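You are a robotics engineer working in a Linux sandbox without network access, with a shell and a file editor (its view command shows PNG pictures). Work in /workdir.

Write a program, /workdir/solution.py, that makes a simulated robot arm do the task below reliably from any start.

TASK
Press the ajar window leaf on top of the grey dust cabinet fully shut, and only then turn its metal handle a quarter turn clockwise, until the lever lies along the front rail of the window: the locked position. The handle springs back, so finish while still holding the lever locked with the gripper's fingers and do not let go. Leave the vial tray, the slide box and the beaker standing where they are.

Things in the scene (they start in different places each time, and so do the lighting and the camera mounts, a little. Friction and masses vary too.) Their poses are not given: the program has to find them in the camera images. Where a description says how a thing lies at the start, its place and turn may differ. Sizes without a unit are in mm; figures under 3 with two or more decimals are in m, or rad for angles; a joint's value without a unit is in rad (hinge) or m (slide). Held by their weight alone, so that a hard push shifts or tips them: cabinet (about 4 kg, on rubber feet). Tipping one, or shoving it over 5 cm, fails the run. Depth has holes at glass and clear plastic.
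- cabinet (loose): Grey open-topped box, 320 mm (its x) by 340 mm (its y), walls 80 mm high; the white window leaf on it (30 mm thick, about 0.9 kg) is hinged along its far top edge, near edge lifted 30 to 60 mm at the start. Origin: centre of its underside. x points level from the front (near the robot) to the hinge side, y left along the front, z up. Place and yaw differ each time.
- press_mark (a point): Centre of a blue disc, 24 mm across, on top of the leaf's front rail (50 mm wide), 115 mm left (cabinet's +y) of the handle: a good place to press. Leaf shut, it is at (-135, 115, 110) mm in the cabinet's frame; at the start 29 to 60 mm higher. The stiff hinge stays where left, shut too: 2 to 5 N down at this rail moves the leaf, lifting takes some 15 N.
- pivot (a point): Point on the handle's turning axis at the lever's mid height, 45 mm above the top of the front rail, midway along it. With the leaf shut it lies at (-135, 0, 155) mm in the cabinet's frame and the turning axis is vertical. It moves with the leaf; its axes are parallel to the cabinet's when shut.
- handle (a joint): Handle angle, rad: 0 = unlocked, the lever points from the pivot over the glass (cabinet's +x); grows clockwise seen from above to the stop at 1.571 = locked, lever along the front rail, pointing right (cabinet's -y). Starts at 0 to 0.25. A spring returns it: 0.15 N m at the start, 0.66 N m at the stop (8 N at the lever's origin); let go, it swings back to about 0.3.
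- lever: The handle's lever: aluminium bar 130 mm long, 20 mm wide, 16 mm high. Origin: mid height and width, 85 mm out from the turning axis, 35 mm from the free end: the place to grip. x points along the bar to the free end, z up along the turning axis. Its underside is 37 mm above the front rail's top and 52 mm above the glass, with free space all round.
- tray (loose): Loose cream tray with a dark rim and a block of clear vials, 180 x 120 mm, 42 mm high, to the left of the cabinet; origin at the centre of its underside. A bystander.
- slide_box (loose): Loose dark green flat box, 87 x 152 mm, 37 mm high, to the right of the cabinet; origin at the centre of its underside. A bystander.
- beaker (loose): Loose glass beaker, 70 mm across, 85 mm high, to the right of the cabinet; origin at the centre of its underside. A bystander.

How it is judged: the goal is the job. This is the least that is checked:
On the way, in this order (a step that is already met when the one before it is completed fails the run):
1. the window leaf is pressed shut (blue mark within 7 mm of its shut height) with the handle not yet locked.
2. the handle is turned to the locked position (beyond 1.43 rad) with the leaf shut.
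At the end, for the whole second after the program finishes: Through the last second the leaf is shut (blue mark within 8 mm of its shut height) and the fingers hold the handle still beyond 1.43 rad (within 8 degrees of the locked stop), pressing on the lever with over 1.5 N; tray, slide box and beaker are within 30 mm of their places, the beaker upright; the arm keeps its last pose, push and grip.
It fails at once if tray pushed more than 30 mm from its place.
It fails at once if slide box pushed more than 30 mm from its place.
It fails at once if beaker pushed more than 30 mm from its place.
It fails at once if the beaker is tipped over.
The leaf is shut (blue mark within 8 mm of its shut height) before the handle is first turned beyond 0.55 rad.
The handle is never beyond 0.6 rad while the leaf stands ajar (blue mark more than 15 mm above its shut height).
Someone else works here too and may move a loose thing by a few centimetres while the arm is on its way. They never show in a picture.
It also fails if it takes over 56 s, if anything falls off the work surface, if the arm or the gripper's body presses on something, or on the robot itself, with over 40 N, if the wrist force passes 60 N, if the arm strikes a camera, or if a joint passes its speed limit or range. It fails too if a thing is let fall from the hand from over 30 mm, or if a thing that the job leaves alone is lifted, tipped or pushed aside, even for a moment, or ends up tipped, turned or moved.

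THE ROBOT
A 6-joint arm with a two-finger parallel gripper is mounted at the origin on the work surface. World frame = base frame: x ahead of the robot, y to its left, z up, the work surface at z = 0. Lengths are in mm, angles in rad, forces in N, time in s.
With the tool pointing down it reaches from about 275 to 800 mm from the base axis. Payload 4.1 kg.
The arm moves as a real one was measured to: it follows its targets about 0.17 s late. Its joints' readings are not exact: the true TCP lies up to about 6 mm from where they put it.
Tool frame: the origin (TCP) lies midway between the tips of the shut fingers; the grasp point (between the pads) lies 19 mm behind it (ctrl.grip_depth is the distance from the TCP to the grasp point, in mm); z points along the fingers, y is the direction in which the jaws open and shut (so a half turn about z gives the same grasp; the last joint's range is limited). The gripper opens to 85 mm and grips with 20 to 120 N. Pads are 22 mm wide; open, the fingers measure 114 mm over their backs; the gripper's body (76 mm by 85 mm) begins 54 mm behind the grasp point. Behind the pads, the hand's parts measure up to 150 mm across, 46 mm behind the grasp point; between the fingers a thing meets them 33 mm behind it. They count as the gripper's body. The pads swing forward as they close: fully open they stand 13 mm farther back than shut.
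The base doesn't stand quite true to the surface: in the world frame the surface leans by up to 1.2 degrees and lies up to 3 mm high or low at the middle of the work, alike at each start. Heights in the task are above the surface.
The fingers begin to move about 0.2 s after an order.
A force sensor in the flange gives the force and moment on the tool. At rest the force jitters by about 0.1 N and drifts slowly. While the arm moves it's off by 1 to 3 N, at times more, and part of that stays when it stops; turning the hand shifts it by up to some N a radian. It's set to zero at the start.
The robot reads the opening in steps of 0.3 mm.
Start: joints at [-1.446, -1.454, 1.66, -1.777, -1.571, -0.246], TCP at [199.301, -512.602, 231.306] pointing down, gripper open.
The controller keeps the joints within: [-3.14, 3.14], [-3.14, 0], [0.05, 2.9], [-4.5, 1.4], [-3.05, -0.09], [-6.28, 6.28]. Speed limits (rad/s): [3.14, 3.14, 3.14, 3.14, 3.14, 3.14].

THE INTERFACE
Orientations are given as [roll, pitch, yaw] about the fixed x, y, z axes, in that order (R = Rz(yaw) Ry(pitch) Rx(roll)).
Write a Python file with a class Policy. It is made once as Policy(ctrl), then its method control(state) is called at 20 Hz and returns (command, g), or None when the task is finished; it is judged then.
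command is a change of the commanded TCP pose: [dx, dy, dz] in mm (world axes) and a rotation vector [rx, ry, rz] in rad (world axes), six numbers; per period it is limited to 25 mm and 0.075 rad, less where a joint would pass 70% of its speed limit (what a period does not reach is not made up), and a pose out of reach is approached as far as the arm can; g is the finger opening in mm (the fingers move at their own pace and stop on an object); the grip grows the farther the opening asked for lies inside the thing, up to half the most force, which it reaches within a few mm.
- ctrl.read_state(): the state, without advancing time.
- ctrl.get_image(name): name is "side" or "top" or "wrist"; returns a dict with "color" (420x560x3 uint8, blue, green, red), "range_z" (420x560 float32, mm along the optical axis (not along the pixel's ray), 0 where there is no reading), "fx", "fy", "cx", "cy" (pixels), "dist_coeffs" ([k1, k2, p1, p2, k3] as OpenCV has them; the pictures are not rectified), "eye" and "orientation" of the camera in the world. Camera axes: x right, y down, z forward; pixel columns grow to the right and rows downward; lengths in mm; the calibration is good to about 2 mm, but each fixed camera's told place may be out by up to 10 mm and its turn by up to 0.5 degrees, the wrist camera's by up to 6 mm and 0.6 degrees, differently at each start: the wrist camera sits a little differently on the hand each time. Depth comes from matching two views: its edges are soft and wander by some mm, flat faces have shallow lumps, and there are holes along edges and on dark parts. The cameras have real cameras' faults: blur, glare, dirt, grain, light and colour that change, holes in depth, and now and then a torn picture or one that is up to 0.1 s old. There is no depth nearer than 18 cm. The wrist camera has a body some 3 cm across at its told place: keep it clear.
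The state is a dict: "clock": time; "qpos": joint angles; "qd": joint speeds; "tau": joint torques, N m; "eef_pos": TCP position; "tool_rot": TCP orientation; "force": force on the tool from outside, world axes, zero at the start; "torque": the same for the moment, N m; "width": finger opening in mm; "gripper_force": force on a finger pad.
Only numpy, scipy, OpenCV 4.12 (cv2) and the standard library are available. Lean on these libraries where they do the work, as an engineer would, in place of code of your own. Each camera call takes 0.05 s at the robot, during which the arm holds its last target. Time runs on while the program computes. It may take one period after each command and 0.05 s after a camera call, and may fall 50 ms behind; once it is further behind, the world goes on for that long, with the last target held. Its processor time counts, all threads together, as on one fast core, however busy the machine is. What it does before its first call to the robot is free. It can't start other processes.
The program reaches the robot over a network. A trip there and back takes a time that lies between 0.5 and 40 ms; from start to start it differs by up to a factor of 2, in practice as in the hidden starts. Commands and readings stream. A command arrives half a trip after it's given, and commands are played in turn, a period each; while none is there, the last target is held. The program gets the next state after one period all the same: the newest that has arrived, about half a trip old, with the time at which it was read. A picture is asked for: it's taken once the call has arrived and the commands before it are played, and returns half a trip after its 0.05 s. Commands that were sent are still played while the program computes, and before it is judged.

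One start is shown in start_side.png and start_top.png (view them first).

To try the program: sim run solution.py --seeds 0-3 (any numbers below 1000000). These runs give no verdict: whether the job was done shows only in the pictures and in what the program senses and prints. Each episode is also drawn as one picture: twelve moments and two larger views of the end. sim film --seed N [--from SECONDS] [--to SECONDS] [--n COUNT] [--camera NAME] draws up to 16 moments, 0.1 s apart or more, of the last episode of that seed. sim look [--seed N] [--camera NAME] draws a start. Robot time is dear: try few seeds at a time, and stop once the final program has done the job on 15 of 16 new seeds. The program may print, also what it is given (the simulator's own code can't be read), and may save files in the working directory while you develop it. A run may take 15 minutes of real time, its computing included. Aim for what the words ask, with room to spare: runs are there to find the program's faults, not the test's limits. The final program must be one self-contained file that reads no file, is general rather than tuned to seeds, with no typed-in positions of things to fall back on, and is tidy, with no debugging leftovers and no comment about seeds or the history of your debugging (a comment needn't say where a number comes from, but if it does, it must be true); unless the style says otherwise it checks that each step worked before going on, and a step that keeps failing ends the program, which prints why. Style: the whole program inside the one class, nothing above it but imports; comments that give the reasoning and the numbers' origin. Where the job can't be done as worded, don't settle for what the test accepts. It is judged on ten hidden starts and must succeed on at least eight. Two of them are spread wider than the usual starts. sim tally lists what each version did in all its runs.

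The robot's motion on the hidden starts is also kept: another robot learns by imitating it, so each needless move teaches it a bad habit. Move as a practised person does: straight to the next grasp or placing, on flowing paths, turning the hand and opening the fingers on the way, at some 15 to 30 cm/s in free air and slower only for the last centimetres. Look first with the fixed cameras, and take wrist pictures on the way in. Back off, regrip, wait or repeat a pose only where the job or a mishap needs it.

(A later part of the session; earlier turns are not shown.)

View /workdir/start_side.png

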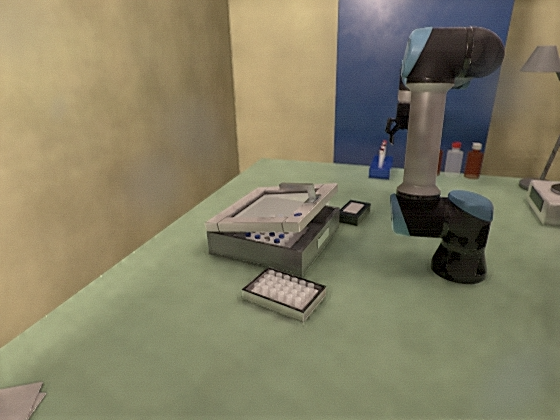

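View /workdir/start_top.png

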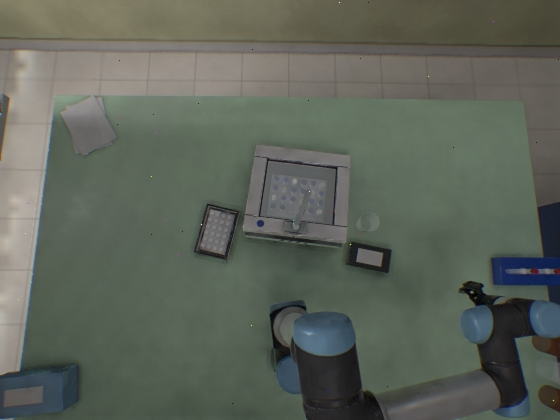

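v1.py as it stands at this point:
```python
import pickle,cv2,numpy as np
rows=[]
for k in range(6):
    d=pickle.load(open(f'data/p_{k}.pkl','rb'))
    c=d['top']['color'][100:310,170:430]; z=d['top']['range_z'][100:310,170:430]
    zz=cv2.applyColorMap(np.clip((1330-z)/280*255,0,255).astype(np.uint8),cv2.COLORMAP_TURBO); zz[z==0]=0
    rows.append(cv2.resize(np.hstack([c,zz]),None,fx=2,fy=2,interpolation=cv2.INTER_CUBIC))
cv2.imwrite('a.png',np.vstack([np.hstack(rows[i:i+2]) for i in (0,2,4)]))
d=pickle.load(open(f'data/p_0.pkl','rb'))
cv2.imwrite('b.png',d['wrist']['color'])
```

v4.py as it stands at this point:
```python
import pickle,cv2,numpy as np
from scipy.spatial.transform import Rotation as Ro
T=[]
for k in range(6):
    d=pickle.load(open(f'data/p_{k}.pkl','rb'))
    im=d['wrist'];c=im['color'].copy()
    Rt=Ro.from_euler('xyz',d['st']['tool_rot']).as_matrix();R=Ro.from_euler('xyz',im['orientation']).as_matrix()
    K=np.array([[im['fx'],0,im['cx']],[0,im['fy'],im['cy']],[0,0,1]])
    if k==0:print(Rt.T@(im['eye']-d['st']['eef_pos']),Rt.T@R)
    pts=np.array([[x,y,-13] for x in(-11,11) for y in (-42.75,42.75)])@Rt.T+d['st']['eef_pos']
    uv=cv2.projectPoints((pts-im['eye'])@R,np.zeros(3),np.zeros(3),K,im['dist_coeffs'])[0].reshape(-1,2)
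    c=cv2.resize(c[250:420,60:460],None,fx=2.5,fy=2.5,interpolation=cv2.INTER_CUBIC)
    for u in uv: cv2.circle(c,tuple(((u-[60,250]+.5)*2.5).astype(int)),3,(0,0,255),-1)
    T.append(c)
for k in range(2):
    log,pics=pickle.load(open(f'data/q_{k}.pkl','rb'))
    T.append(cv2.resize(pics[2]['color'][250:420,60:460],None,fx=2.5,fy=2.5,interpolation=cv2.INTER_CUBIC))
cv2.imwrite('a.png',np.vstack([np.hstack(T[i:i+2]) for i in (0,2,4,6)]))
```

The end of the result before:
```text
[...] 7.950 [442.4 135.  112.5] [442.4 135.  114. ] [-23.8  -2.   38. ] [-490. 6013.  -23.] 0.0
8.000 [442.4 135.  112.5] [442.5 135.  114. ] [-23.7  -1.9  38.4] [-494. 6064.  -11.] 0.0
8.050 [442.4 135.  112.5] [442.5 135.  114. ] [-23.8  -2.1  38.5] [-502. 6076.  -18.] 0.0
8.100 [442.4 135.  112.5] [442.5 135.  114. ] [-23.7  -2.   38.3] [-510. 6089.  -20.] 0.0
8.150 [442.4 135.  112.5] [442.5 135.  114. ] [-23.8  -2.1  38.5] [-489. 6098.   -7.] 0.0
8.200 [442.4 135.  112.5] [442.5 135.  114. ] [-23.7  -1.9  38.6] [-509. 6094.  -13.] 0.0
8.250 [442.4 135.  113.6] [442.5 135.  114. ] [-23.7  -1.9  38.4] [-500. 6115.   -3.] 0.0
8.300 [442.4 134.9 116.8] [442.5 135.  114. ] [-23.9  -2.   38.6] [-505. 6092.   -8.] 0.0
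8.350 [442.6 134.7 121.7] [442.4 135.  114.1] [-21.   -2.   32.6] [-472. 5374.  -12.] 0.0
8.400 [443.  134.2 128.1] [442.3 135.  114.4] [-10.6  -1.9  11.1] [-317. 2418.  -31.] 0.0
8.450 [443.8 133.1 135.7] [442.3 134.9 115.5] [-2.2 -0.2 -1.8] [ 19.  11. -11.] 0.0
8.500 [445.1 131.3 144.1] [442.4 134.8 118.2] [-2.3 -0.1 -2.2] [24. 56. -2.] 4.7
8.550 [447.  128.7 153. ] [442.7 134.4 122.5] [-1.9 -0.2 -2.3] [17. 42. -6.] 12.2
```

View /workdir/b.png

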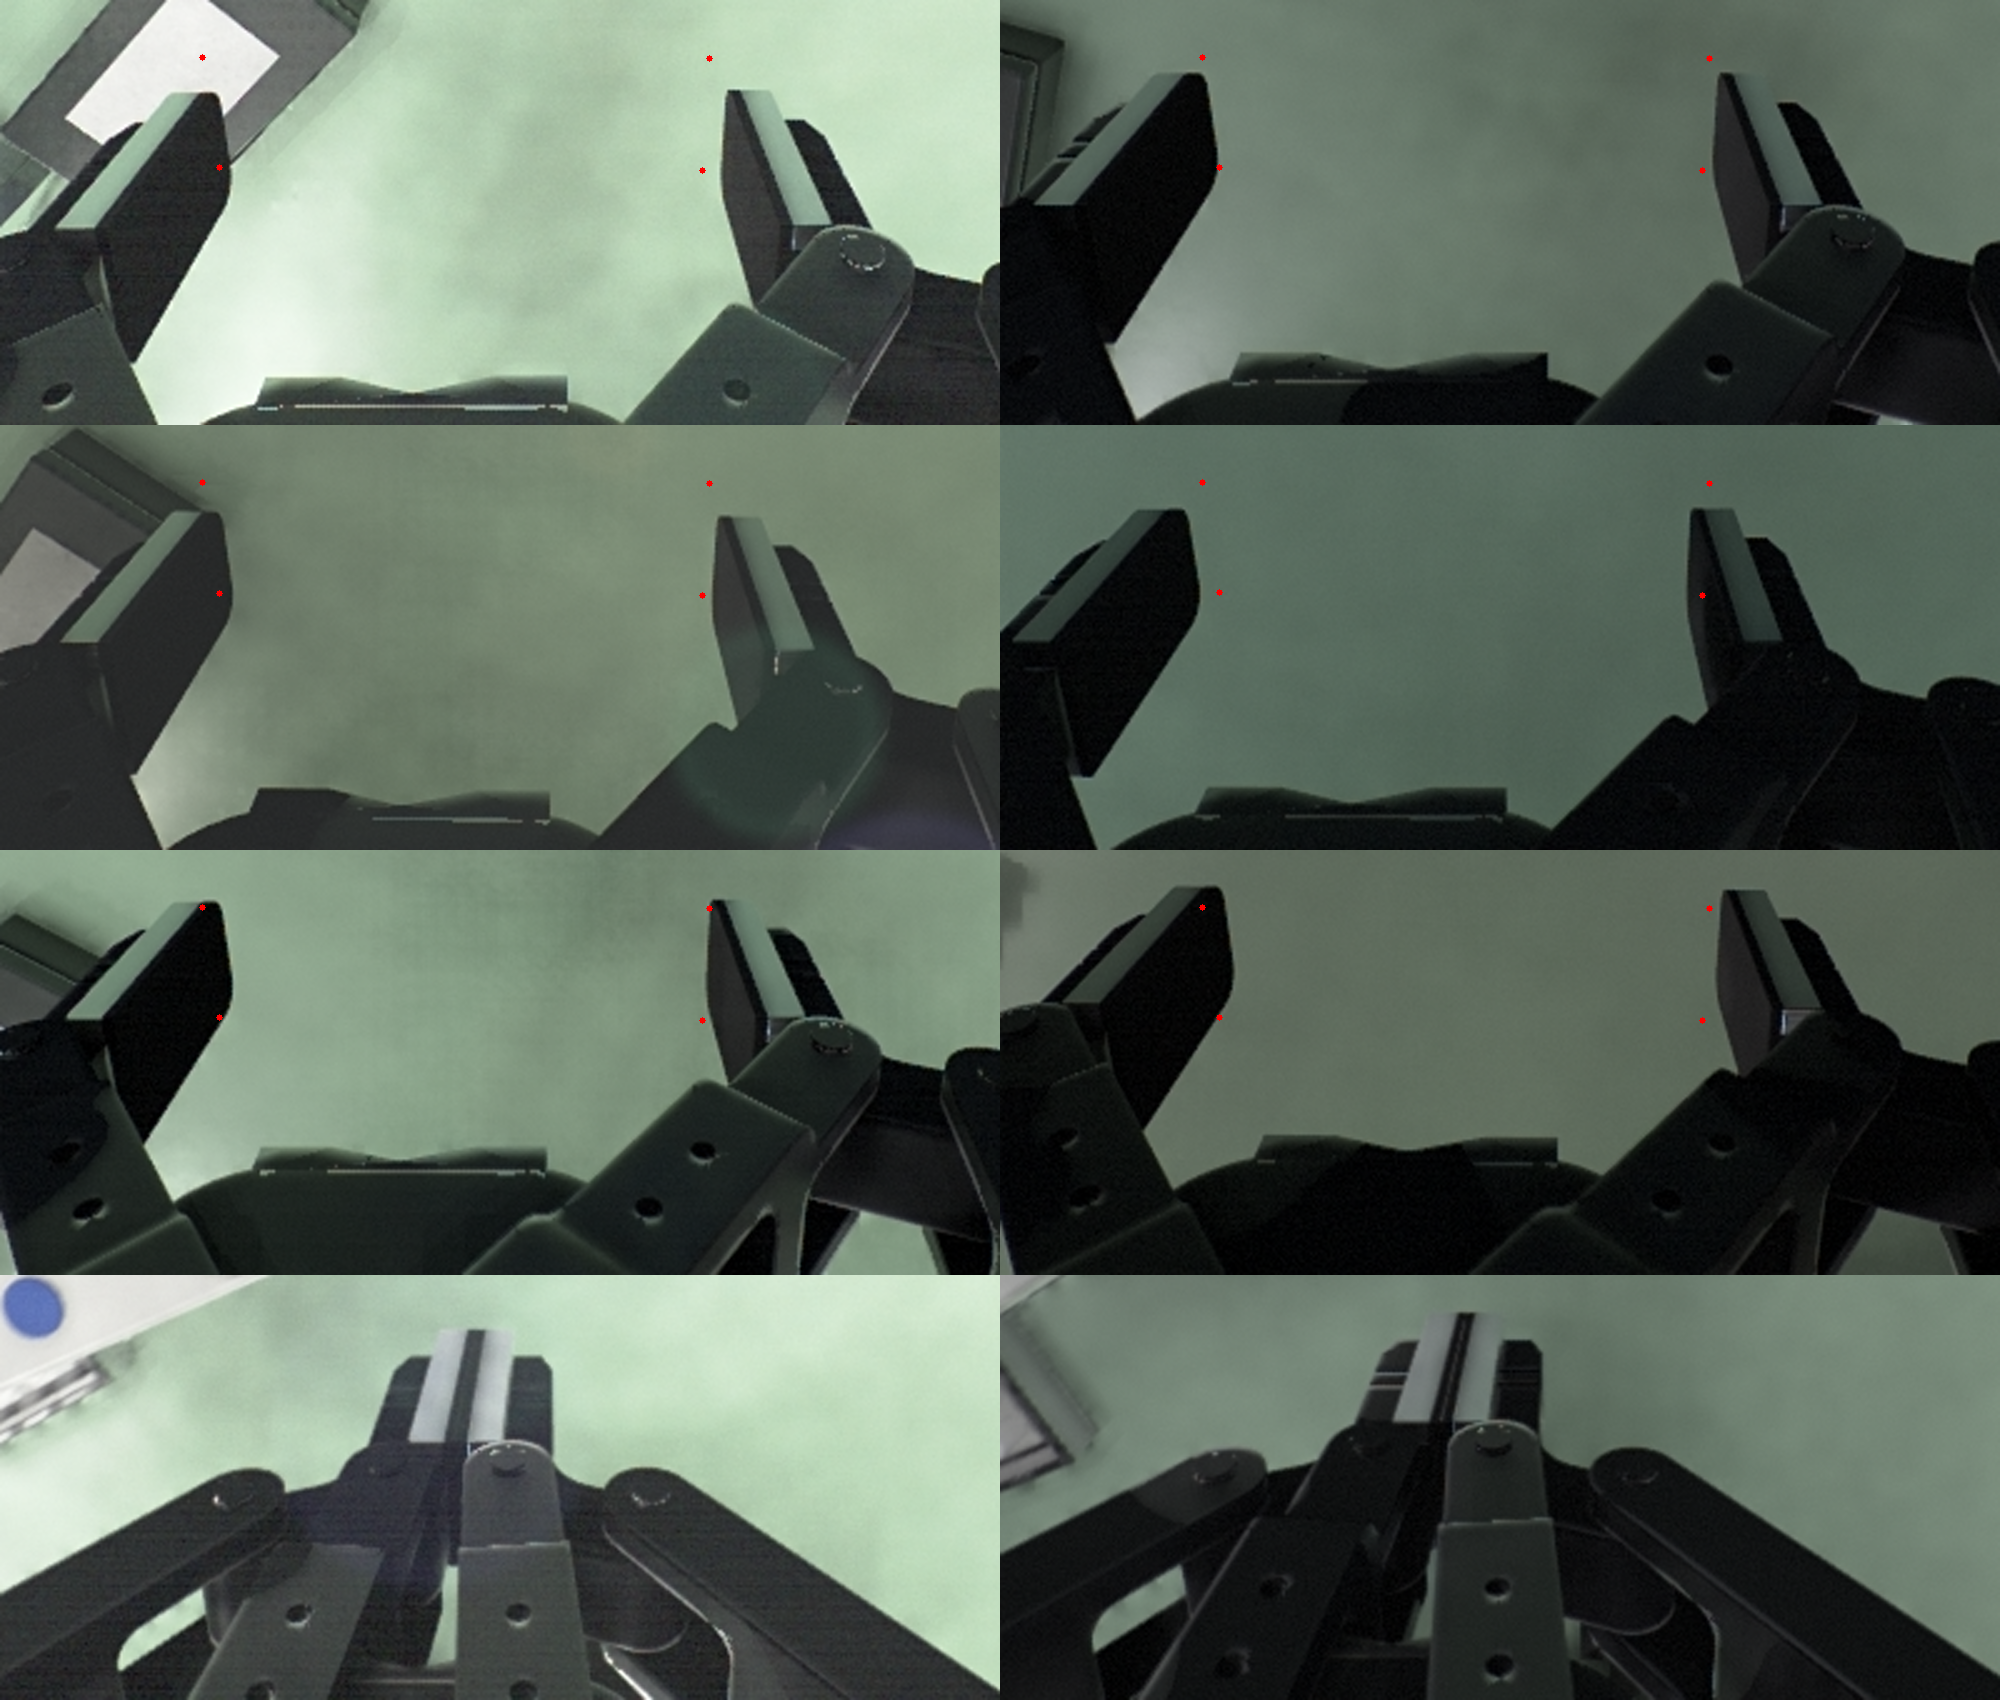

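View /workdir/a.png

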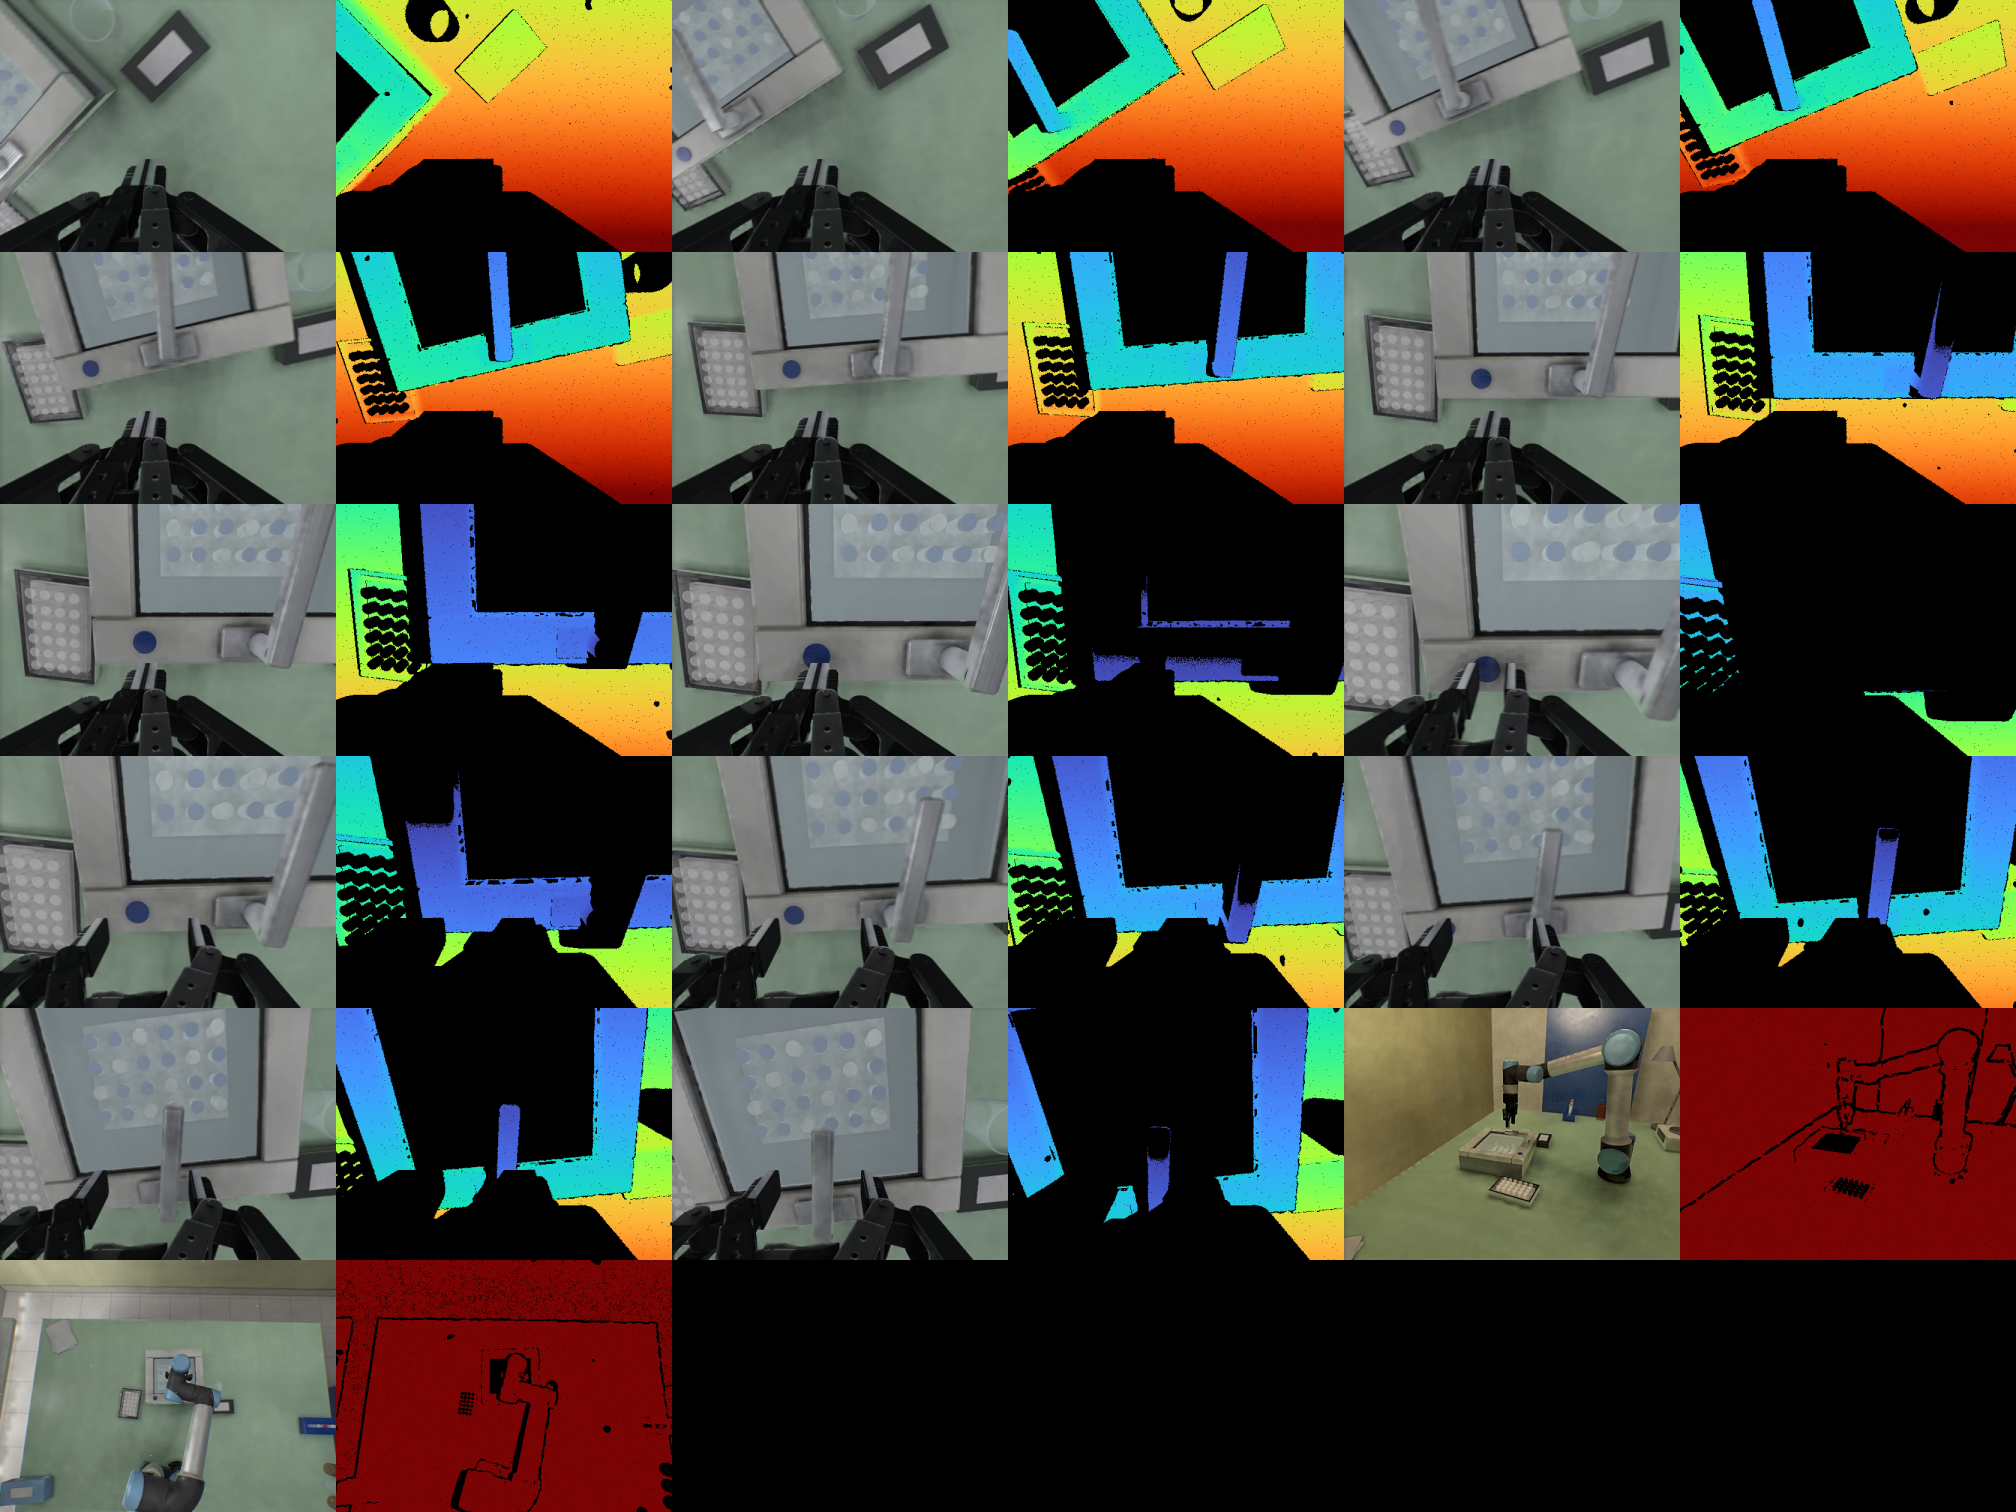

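```bash
cd /workdir; cat > solution.py <<'E'
import cv2
import numpy as np
from scipy.ndimage import map_coordinates
from scipy.spatial.transform import Rotation


class Policy:
    """Press the window leaf shut at its blue mark, grip the lever, turn it to its stop and hold it.

    The hand points straight down throughout, so a pose is (x, y, z, yaw) in mm and rad.
    The job is one generator that yields the next commanded pose every period.
    """

    class Failed(Exception):
        """A step did not work and trying again did not help."""

    DT = 0.05
    UP = np.array([0.0, 0.0, 1.0, 0.0])

    # Geometry from the task's description.
    LEAF = (320, 340)
    RAIL = 50
    MARK = np.array([-135.0, 115.0, 0.0])
    PIVOT = np.array([-135.0, 0.0, 0.0])
    SHUT_HEIGHT = 110.0
    HINGE_ARM, LEAF_THICKNESS = 295.0, 30.0
    LEVER_MID, LEVER_TOP, LEVER_WIDTH, GRIP_RADIUS = 45.0, 53.0, 20.0, 85.0
    STOP = 1.571

    def __init__(self, ctrl):
        cv2.setNumThreads(1)
        self.ctrl = ctrl
        self.rng = np.random.default_rng(0)
        self.lenses = {}
        self.mount_error = np.zeros(3)

    # ------------------------------------------------------------------ seeing

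    @staticmethod
    def matrix(rpy):
        return Rotation.from_euler("xyz", rpy).as_matrix()

    @staticmethod
    def intrinsics(image):
        return np.array([[image["fx"], 0, image["cx"]], [0, image["fy"], image["cy"]], [0, 0, 1]])

    def calibrate_mount(self, image, state):
        tool, camera = self.matrix(state["tool_rot"]), self.matrix(image["orientation"])
        edges = []
        for side in (-1, 1):
            y = side * state["width"] / 2
            for x in np.linspace(-6, 8, 8):
                edges.append([(x, y, -13), (x, y - side, -13)])
            for z in np.linspace(-18, -40, 8):
                edges.append([(-11, y, z), (-11, y - side, z)])
        edges = np.array(edges, float)
        edges[:, 0] -= (edges[:, 1] - edges[:, 0]) * 0.5
        edges[:, 1] -= (edges[:, 1] - edges[:, 0]) / 3
        grey = np.log(cv2.GaussianBlur(image["color"].mean(2).astype(np.float32), (0, 0), 0.8) + 15)
        grey = cv2.undistort(grey, self.intrinsics(image), image["dist_coeffs"])
        best = np.zeros(3)
        for step, count in ((1.0, 8), (0.25, 4)):
            span = np.arange(-count, count + 1) * step
            shifts = best + np.stack(np.meshgrid(span, span, span), -1).reshape(-1, 3)
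            seen = (edges[None] - shifts[:, None, None]) @ (tool.T @ camera)
            seen += (state["eef_pos"] - image["eye"]) @ camera
            rows = seen[..., 1] / seen[..., 2] * image["fy"] + image["cy"]
            cols = seen[..., 0] / seen[..., 2] * image["fx"] + image["cx"]
            level = map_coordinates(grey, [rows, cols], order=1)
            contrast = (level[..., 1] - level[..., 0]).mean(1)
            best = shifts[contrast.argmax()]
        return best, contrast.max()

    def view(self, name, image):
        """The picture as an ideal pinhole camera would have taken it."""
        K = self.intrinsics(image)
        if name not in self.lenses:
            height, width = image["range_z"].shape
            maps = cv2.initUndistortRectifyMap(K, image["dist_coeffs"], None, K, (width, height), cv2.CV_32FC1)
            rows, cols = np.mgrid[:height, :width]
            rays = np.dstack([cols, rows, np.ones_like(rows)]) @ np.linalg.inv(K).T
            self.lenses[name] = maps, rays.astype(np.float32)
        maps, rays = self.lenses[name]
        R, eye = self.matrix(image["orientation"]), np.array(image["eye"], float)
        if name == "wrist":
            eye += self.matrix(self.state["tool_rot"]) @ self.mount_error
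        depth = cv2.remap(image["range_z"], *maps, cv2.INTER_NEAREST)
        points = cv2.transform(rays * depth[..., None], np.c_[R, eye])
        return {"points": points, "valid": depth > 0, "eye": eye, "project": K @ R.T,
                "color": cv2.remap(image["color"], *maps, cv2.INTER_LINEAR)}

    def fit_plane(self, points, tolerance):
        """RANSAC, then least squares: (a, b, c) of z = a x + b y + c, and the points that fit."""
        if len(points) < 150:
            return None, None
        points = points[:: len(points) // 2000 + 1].astype(float)
        A, z = np.c_[points[:, :2], np.ones(len(points))], points[:, 2]
        picks = self.rng.integers(len(z), size=(60, 3))
        planes = (np.linalg.pinv(A[picks]) @ z[picks, None])[..., 0]
        fits = np.abs(planes @ A.T - z) < tolerance
        inside = fits[fits.sum(1).argmax()]
        for _ in range(3):
            plane = np.linalg.lstsq(A[inside], z[inside], rcond=None)[0]
            inside = np.abs(A @ plane - z) < tolerance
        return plane, points[inside]

    @staticmethod
    def height_of(plane, point):
        return point[..., 0] * plane[0] + point[..., 1] * plane[1] + plane[2]

    def leaf_frame(self, plane, centre, yaw):
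        """Origin and axes of a frame that lies in the plane, with its x axis heading along yaw."""
        normal = np.array([-plane[0], -plane[1], 1.0])
        ahead = np.array([np.cos(yaw), np.sin(yaw), plane[0] * np.cos(yaw) + plane[1] * np.sin(yaw)])
        normal, ahead = normal / np.linalg.norm(normal), ahead / np.linalg.norm(ahead)
        return np.r_[centre[:2], self.height_of(plane, centre)], np.c_[ahead, np.cross(normal, ahead), normal]

    @staticmethod
    def rectify(view, picture, origin, axes, half, cell):
        """The picture redrawn on a frame's xy plane: columns along x, rows along y, origin in the middle."""
        corner = origin - half * cell * (axes[:, 0] + axes[:, 1]) - view["eye"]
        homography = view["project"] @ np.c_[axes[:, :2] * cell, corner]
        return cv2.warpPerspective(picture, homography, (2 * half + 1,) * 2,
                                   flags=cv2.INTER_LINEAR | cv2.WARP_INVERSE_MAP)

    def match_frame(self, view, plane, centre, yaw, tolerance):
        """Slide and turn the outline of the leaf's four rails over the depth picture."""
        above = view["points"][..., 2] - self.height_of(plane.astype(np.float32), view["points"])
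        votes = np.where(above > tolerance, 0, np.where(above > -tolerance, 1, -1)).astype(np.float32)
        votes[~view["valid"]] = -1
        cell, half, reach = 2.0, 125, 35
        outer = [int(size / cell) | 1 for size in self.LEAF]
        inner = [size - int(2 * self.RAIL / cell) for size in outer]

        def rails(grid):
            return cv2.boxFilter(grid, -1, outer, normalize=False) - cv2.boxFilter(grid, -1, inner, normalize=False)

        for turns in (np.radians(np.arange(-18, 19, 3)), np.radians(np.arange(-2, 2.1, 0.4))):
            found = []
            for heading in yaw + turns:
                origin, axes = self.leaf_frame(plane, centre, heading)
                grid = self.rectify(view, votes, origin, axes, half, cell)
                score = cv2.GaussianBlur(rails(grid)[half - reach:half + reach + 1, half - reach:half + reach + 1], (0, 0), 1.5)
                _, peak, _, (col, row) = cv2.minMaxLoc(score)
                found.append((peak, heading, origin + axes[:, :2] @ [col - reach, row - reach] * cell))
            peak, yaw, centre = max(found, key=lambda entry: entry[0])
        return centre, yaw, peak / (np.prod(outer) - np.prod(inner))

    def find_mark(self, view, origin, axes):
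        """Centre of the blue disc near where the rails put it, or None."""
        half = 24
        near = origin + axes @ self.MARK
        patch = cv2.GaussianBlur(self.rectify(view, view["color"], near, axes, half, 1.0).astype(np.float32), (0, 0), 1)
        blue = (patch[..., 0] - patch[..., 2]) / (patch[..., 0] + patch[..., 2] + 20)
        blue -= np.median(blue)
        count, _, stats, centres = cv2.connectedComponentsWithStats((blue > max(blue.max() / 2, 0.05)).astype(np.uint8))
        for (_, _, width, height, area), centre in zip(stats[1:], centres[1:]):
            if 20 <= min(width, height) and max(width, height) <= 28 and area > 320:
                return near + axes[:, :2] @ (centre - half)
        return None

    def find_leaf(self, view, prior=None):
        tolerance = 7.0 if prior is None else 3.0
        cloud = view["points"][::2, ::2][view["valid"][::2, ::2]]
        cloud = cloud[(cloud[:, 0] > 200) & (np.hypot(cloud[:, 0], cloud[:, 1]) < 1000) & (np.abs(cloud[:, 1]) < 500)]
        table, _ = self.fit_plane(cloud[np.abs(cloud[:, 2]) < 28], tolerance)
        if table is None:
            return None
        height = cloud[:, 2] - self.height_of(table, cloud)
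        plane, rails = self.fit_plane(cloud[(height > 98) & (height < 195)], tolerance)
        if plane is None:
            return None
        if prior is None:
            centre, yaw = np.percentile(rails, [5, 95], axis=0).mean(0), np.arctan2(*(table - plane)[1::-1])
        else:
            centre, yaw = prior["centre"], prior["yaw"]
        centre, yaw, match = self.match_frame(view, plane, centre, yaw, 2 * tolerance)
        origin, axes = self.leaf_frame(plane, centre, yaw)
        ring_mark = origin + axes @ self.MARK
        mark = self.find_mark(view, origin, axes)
        if mark is not None:
            origin = mark - axes @ self.MARK
        local = (cloud - origin) @ axes - self.PIVOT
        radius, angle = np.hypot(local[:, 0], local[:, 1]), -np.arctan2(local[:, 1], local[:, 0])
        lever = (np.abs(local[:, 2] - self.LEVER_TOP) < 1.5 * tolerance) & (radius > 45) & (radius < 115)
        m = origin + axes @ self.MARK
        return dict(centre=origin, yaw=yaw, match=match, mark=m, dm=None if mark is None else (mark - ring_mark) @ axes,
                    lift=m[2] - self.height_of(table, m) - self.SHUT_HEIGHT, table=table,
                    tl=-295 * (plane - table)[:2] @ [np.cos(yaw), np.sin(yaw)],
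                    handle=np.median(angle[lever]) if lever.sum() > 10 else np.nan, n=lever.sum(),
                    span=np.ptp(np.percentile(angle[lever] * radius[lever] - np.median(angle[lever]) * radius[lever], [3, 97])) if lever.sum() > 10 else 0)
E
cat > t1.py <<'E'
import pickle,time,numpy as np
from solution import Policy
np.set_printoptions(suppress=True,precision=1,linewidth=200)
def show(f,t):
    if f is None: print(None);return
    print(f['mark'],'yaw %.2f match %.2f lift %.1f tl %.1f h %.3f n %d span %.1f'%(np.degrees(f['yaw']),f['match'],f['lift'],f['tl'],f['handle'],f['n'],f['span']),f['dm'],np.degrees(f['table'][:2]).round(2).tolist(),'%.0fms'%((time.process_time()-t)*1e3))
for k in range(6):
    d=pickle.load(open(f'data/p_{k}.pkl','rb'));p=Policy(None)
    t=time.process_time();print(p.calibrate_mount(d['wrist'],d['st']),time.process_time()-t)
    for n in('top','top2'):
        t=time.process_time();show(p.find_leaf(p.view('top',d[n])),t)
for k in range(2):
    log,pics=pickle.load(open(f'data/q_{k}.pkl','rb'));p=Policy(None)
    d=pickle.load(open(f'data/p_{k}.pkl','rb'));p.mount_error=p.calibrate_mount(d['wrist'],d['st'])[0]
    t=time.process_time();pr=p.find_leaf(p.view('top',pics[0]));show(pr,t)
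    for im in pics[1:-2]:
        p.state=im['st2'];t=time.process_time();print(im['st2']['eef_pos'],end=' ');show(p.find_leaf(p.view('wrist',im),pr),t)
E
python3 t1.py
```

```text
(array([ 3. , -3. ,  2.5]), np.float32(0.7765493)) 0.09198558000000001
[460.7   0.2 168.5] yaw -13.77 match 0.77 lift 56.3 tl 57.1 h 0.133 n 31 span 19.3 None [-0.23, -0.36] 66ms
[463.    0.4 168.1] yaw -14.05 match 0.75 lift 55.7 tl 57.9 h 0.142 n 29 span 19.7 None [-0.22, -0.35] 44ms
(array([-0.8, -1.2,  3.2]), np.float32(0.91192824)) 0.07031860000000001
[440.8 134.5 151.8] yaw 2.39 match 0.70 lift 36.0 tl 35.8 h 0.148 n 28 span 18.3 None [-0.16, -0.75] 70ms
[441.5 136.6 152.5] yaw 1.98 match 0.70 lift 36.6 tl 38.3 h 0.176 n 28 span 17.6 None [-0.14, -0.74] 45ms
(array([ 4.2, -1.8, -1. ]), np.float32(0.53711873)) 0.06298446999999996
[508.6  96.9 172.7] yaw -12.25 match 0.75 lift 57.5 tl 59.3 h 0.179 n 32 span 18.9 None [0.12, -0.36] 57ms
[507.3  97.1 172.5] yaw -12.52 match 0.74 lift 57.1 tl 58.3 h 0.178 n 28 span 17.4 None [0.17, -0.37] 43ms
(array([2.2, 3. , 1.5]), np.float32(0.9186219)) 0.06372244999999999
[559.3 154.3 133.7] yaw 12.97 match 0.64 lift 32.2 tl 34.2 h 0.117 n 17 span 18.0 [6.1 0.1 0. ] [-0.22, 0.02] 66ms
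[558.9 154.2 135.2] yaw 13.56 match 0.56 lift 33.7 tl 34.6 h 0.118 n 18 span 16.3 [8.7 1.2 0. ] [-0.21, -0.02] 41ms
(array([-1.2, -1.2, -3.8]), np.float32(1.0085073)) 0.05625794000000006
[497.9 143.1 158.5] yaw -12.65 match 0.76 lift 58.1 tl 59.7 h 0.231 n 26 span 17.0 None [-0.29, -0.39] 53ms
[495.3 143.  158.4] yaw -12.51 match 0.75 lift 58.0 tl 59.2 h 0.222 n 23 span 14.9 None [-0.27, -0.43] 41ms
(array([-4.8, -2.5, -2.2]), np.float32(0.8571176)) 0.05893914000000011
[572.9 148.4 148.5] yaw -6.97 match 0.51 lift 40.9 tl 43.3 h 0.124 n 30 span 19.0 None [0.04, -0.39] 65ms
[578.2 147.7 148.7] yaw -7.39 match 0.61 lift 41.2 tl 44.9 h 0.114 n 27 span 17.9 [ 3.4 -1.5  0. ] [-0.06, -0.43] 42ms
[460.7   0.2 168.5] yaw -13.77 match 0.77 lift 56.3 tl 57.1 h 0.133 n 31 span 19.3 None [-0.23, -0.36] 56ms
[ 358.9 -256.7  310.5] [462.6  -4.6 168.9] yaw -14.57 match 0.24 lift 54.1 tl 55.1 h 0.225 n 128 span 11.3 None [0.43, -0.35] 57ms
[ 398.5 -173.3  321.4] [460.1  -0.2 169. ] yaw -13.77 match 0.27 lift 54.8 tl 55.4 h 0.177 n 675 span 17.7 [-2.   1.4  0. ] [0.4, -0.27] 46ms
[ 423.6 -113.9  319.3] [460.1  -0.7 168.7] yaw -13.37 match 0.36 lift 54.7 tl 55.5 h 0.167 n 735 span 18.6 [-1.1  1.9 -0. ] [0.39, -0.2] 43ms
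[442.3 -64.8 305.2] [460.   -1.1 168.4] yaw -13.37 match 0.36 lift 54.8 tl 55.8 h 0.146 n 808 span 17.8 [-1.2  1.5  0. ] [0.38, -0.15] 45ms
[453.5 -32.6 281.9] [459.8  -1.7 168.2] yaw -13.37 match 0.31 lift 54.7 tl 56.0 h 0.132 n 978 span 17.6 [-1.3  0.9  0. ] [0.35, -0.12] 44ms
[459.8 -13.1 251. ] [459.9  -2.1 168.2] yaw -13.37 match 0.23 lift 54.8 tl 56.1 h 0.099 n 589 span 17.9 [-3.2  0.5 -0. ] [0.29, -0.08] 43ms
[462.2  -5.1 222.1] [459.8  -2.4 168.1] yaw -13.37 match 0.16 lift 54.7 tl 55.8 h nan n 0 span 0.0 [-3.1  0.2  0. ] [0.31, -0.07] 42ms
[462.8  -2.7 193.2] [ 496.5 -152.7  150.8] yaw -13.77 match -0.11 lift 36.8 tl 71.6 h nan n 0 span 0.0 None [0.33, -0.09] 40ms
[464.   -5.8 137.3] [ 559.1 -166.6   68.3] yaw -24.77 match -0.04 lift -36.2 tl 69.3 h nan n 0 span 0.0 None [-1.34, 2.3] 39ms
[470.  -21.1 171.6] [449.5  -0.5 114.2] yaw -14.17 match 0.05 lift 0.6 tl 0.9 h nan n 0 span 0.0 [-7.   1.7 -0. ] [0.32, -0.09] 41ms
[482.2 -53.2 200.7] [449.4  -0.1 114.2] yaw -13.77 match 0.20 lift 0.5 tl 0.1 h 0.016 n 83 span 18.1 [-6.4  1.  -0. ] [0.3, -0.08] 45ms
[497.2 -93.4 214.6] [457.4  -1.2 114.4] yaw -14.57 match 0.29 lift 0.4 tl -0.1 h 0.134 n 1000 span 17.8 None [0.3, -0.12] 45ms
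[ 509.  -125.6  212.9] [455.4  -2.6 114.5] yaw -13.77 match 0.21 lift 0.4 tl -0.1 h 0.135 n 748 span 18.0 None [0.33, -0.16] 44ms
[ 515.8 -144.3  195.1] [472.   -3.8 114.8] yaw -14.97 match 0.08 lift 0.2 tl 0.1 h 0.182 n 578 span 18.0 None [0.34, -0.14] 42ms
[440.8 134.5 151.8] yaw 2.39 match 0.70 lift 36.0 tl 35.8 h 0.148 n 28 span 18.3 None [-0.16, -0.75] 48ms
[ 349.1 -187.5  302.1] [442.  137.6 152.3] yaw 2.79 match 0.19 lift 37.7 tl 37.1 h nan n 0 span 0.0 None [0.2, -0.41] 49ms
[384.6 -83.9 310.3] [444.2 142.  151.8] yaw 1.99 match 0.23 lift 37.3 tl 37.2 h 0.213 n 557 span 17.0 [-1.2  0.4 -0. ] [0.22, -0.35] 45ms
[408.3  -4.6 306.1] [444.2 142.  151.6] yaw 2.39 match 0.29 lift 37.0 tl 38.9 h 0.186 n 777 span 17.9 [-2.5  1.3 -0. ] [0.26, -0.29] 44ms
[424.2  54.8 291.2] [444.2 142.  151.5] yaw 2.39 match 0.33 lift 37.2 tl 38.3 h 0.169 n 742 span 18.0 [-2.4  1.4 -0. ] [0.23, -0.27] 44ms
[434.4  97.  266.2] [444.  141.9 151.3] yaw 2.39 match 0.32 lift 37.2 tl 38.2 h 0.152 n 999 span 17.9 [-2.6  1.2  0. ] [0.16, -0.24] 45ms
[439.7 121.4 235.6] [444.3 141.4 151.2] yaw 2.39 match 0.22 lift 37.2 tl 38.2 h nan n 8 span 0.0 [-2.4  0.7  0. ] [0.15, -0.22] 44ms
[441.9 132.1 204.9] [444.6 141.5 151. ] yaw 1.99 match 0.16 lift 37.2 tl 38.4 h nan n 0 span 0.0 [-2.9 -0.1 -0. ] [0.12, -0.2] 42ms
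[442.4 135.  176.6] [581.3   1.5  98.2] yaw -14.61 match -0.04 lift -16.6 tl 106.7 h nan n 0 span 0.0 None [0.17, -0.21] 40ms
[444.4 132.4 136.2] None
[454.9 118.6 171.7] [438.3 140.9 113.8] yaw 2.39 match 0.06 lift 0.0 tl 1.1 h nan n 0 span 0.0 [-5.4  2.5 -0. ] [0.16, -0.22] 43ms
[474.9  91.7 199.7] [438.1 141.1 113.9] yaw 1.19 match 0.21 lift -0.0 tl 0.4 h nan n 1 span 0.0 [-8.  -0.3 -0. ] [0.15, -0.23] 42ms
[500.2  57.2 213.5] [445.3 142.6 113.9] yaw 1.59 match 0.29 lift -0.3 tl -0.2 h 0.164 n 927 span 18.0 None [0.18, -0.27] 43ms
[521.   28.7 211.5] [448.1 143.6 114.1] yaw 1.19 match 0.20 lift -0.4 tl -0.1 h 0.181 n 890 span 17.9 None [0.16, -0.22] 43ms
[532.1  13.3 194. ] [459.6 144.6 114.2] yaw 0.59 match 0.06 lift -0.8 tl -0.1 h 0.243 n 478 span 19.1 None [0.17, -0.19] 42ms
```

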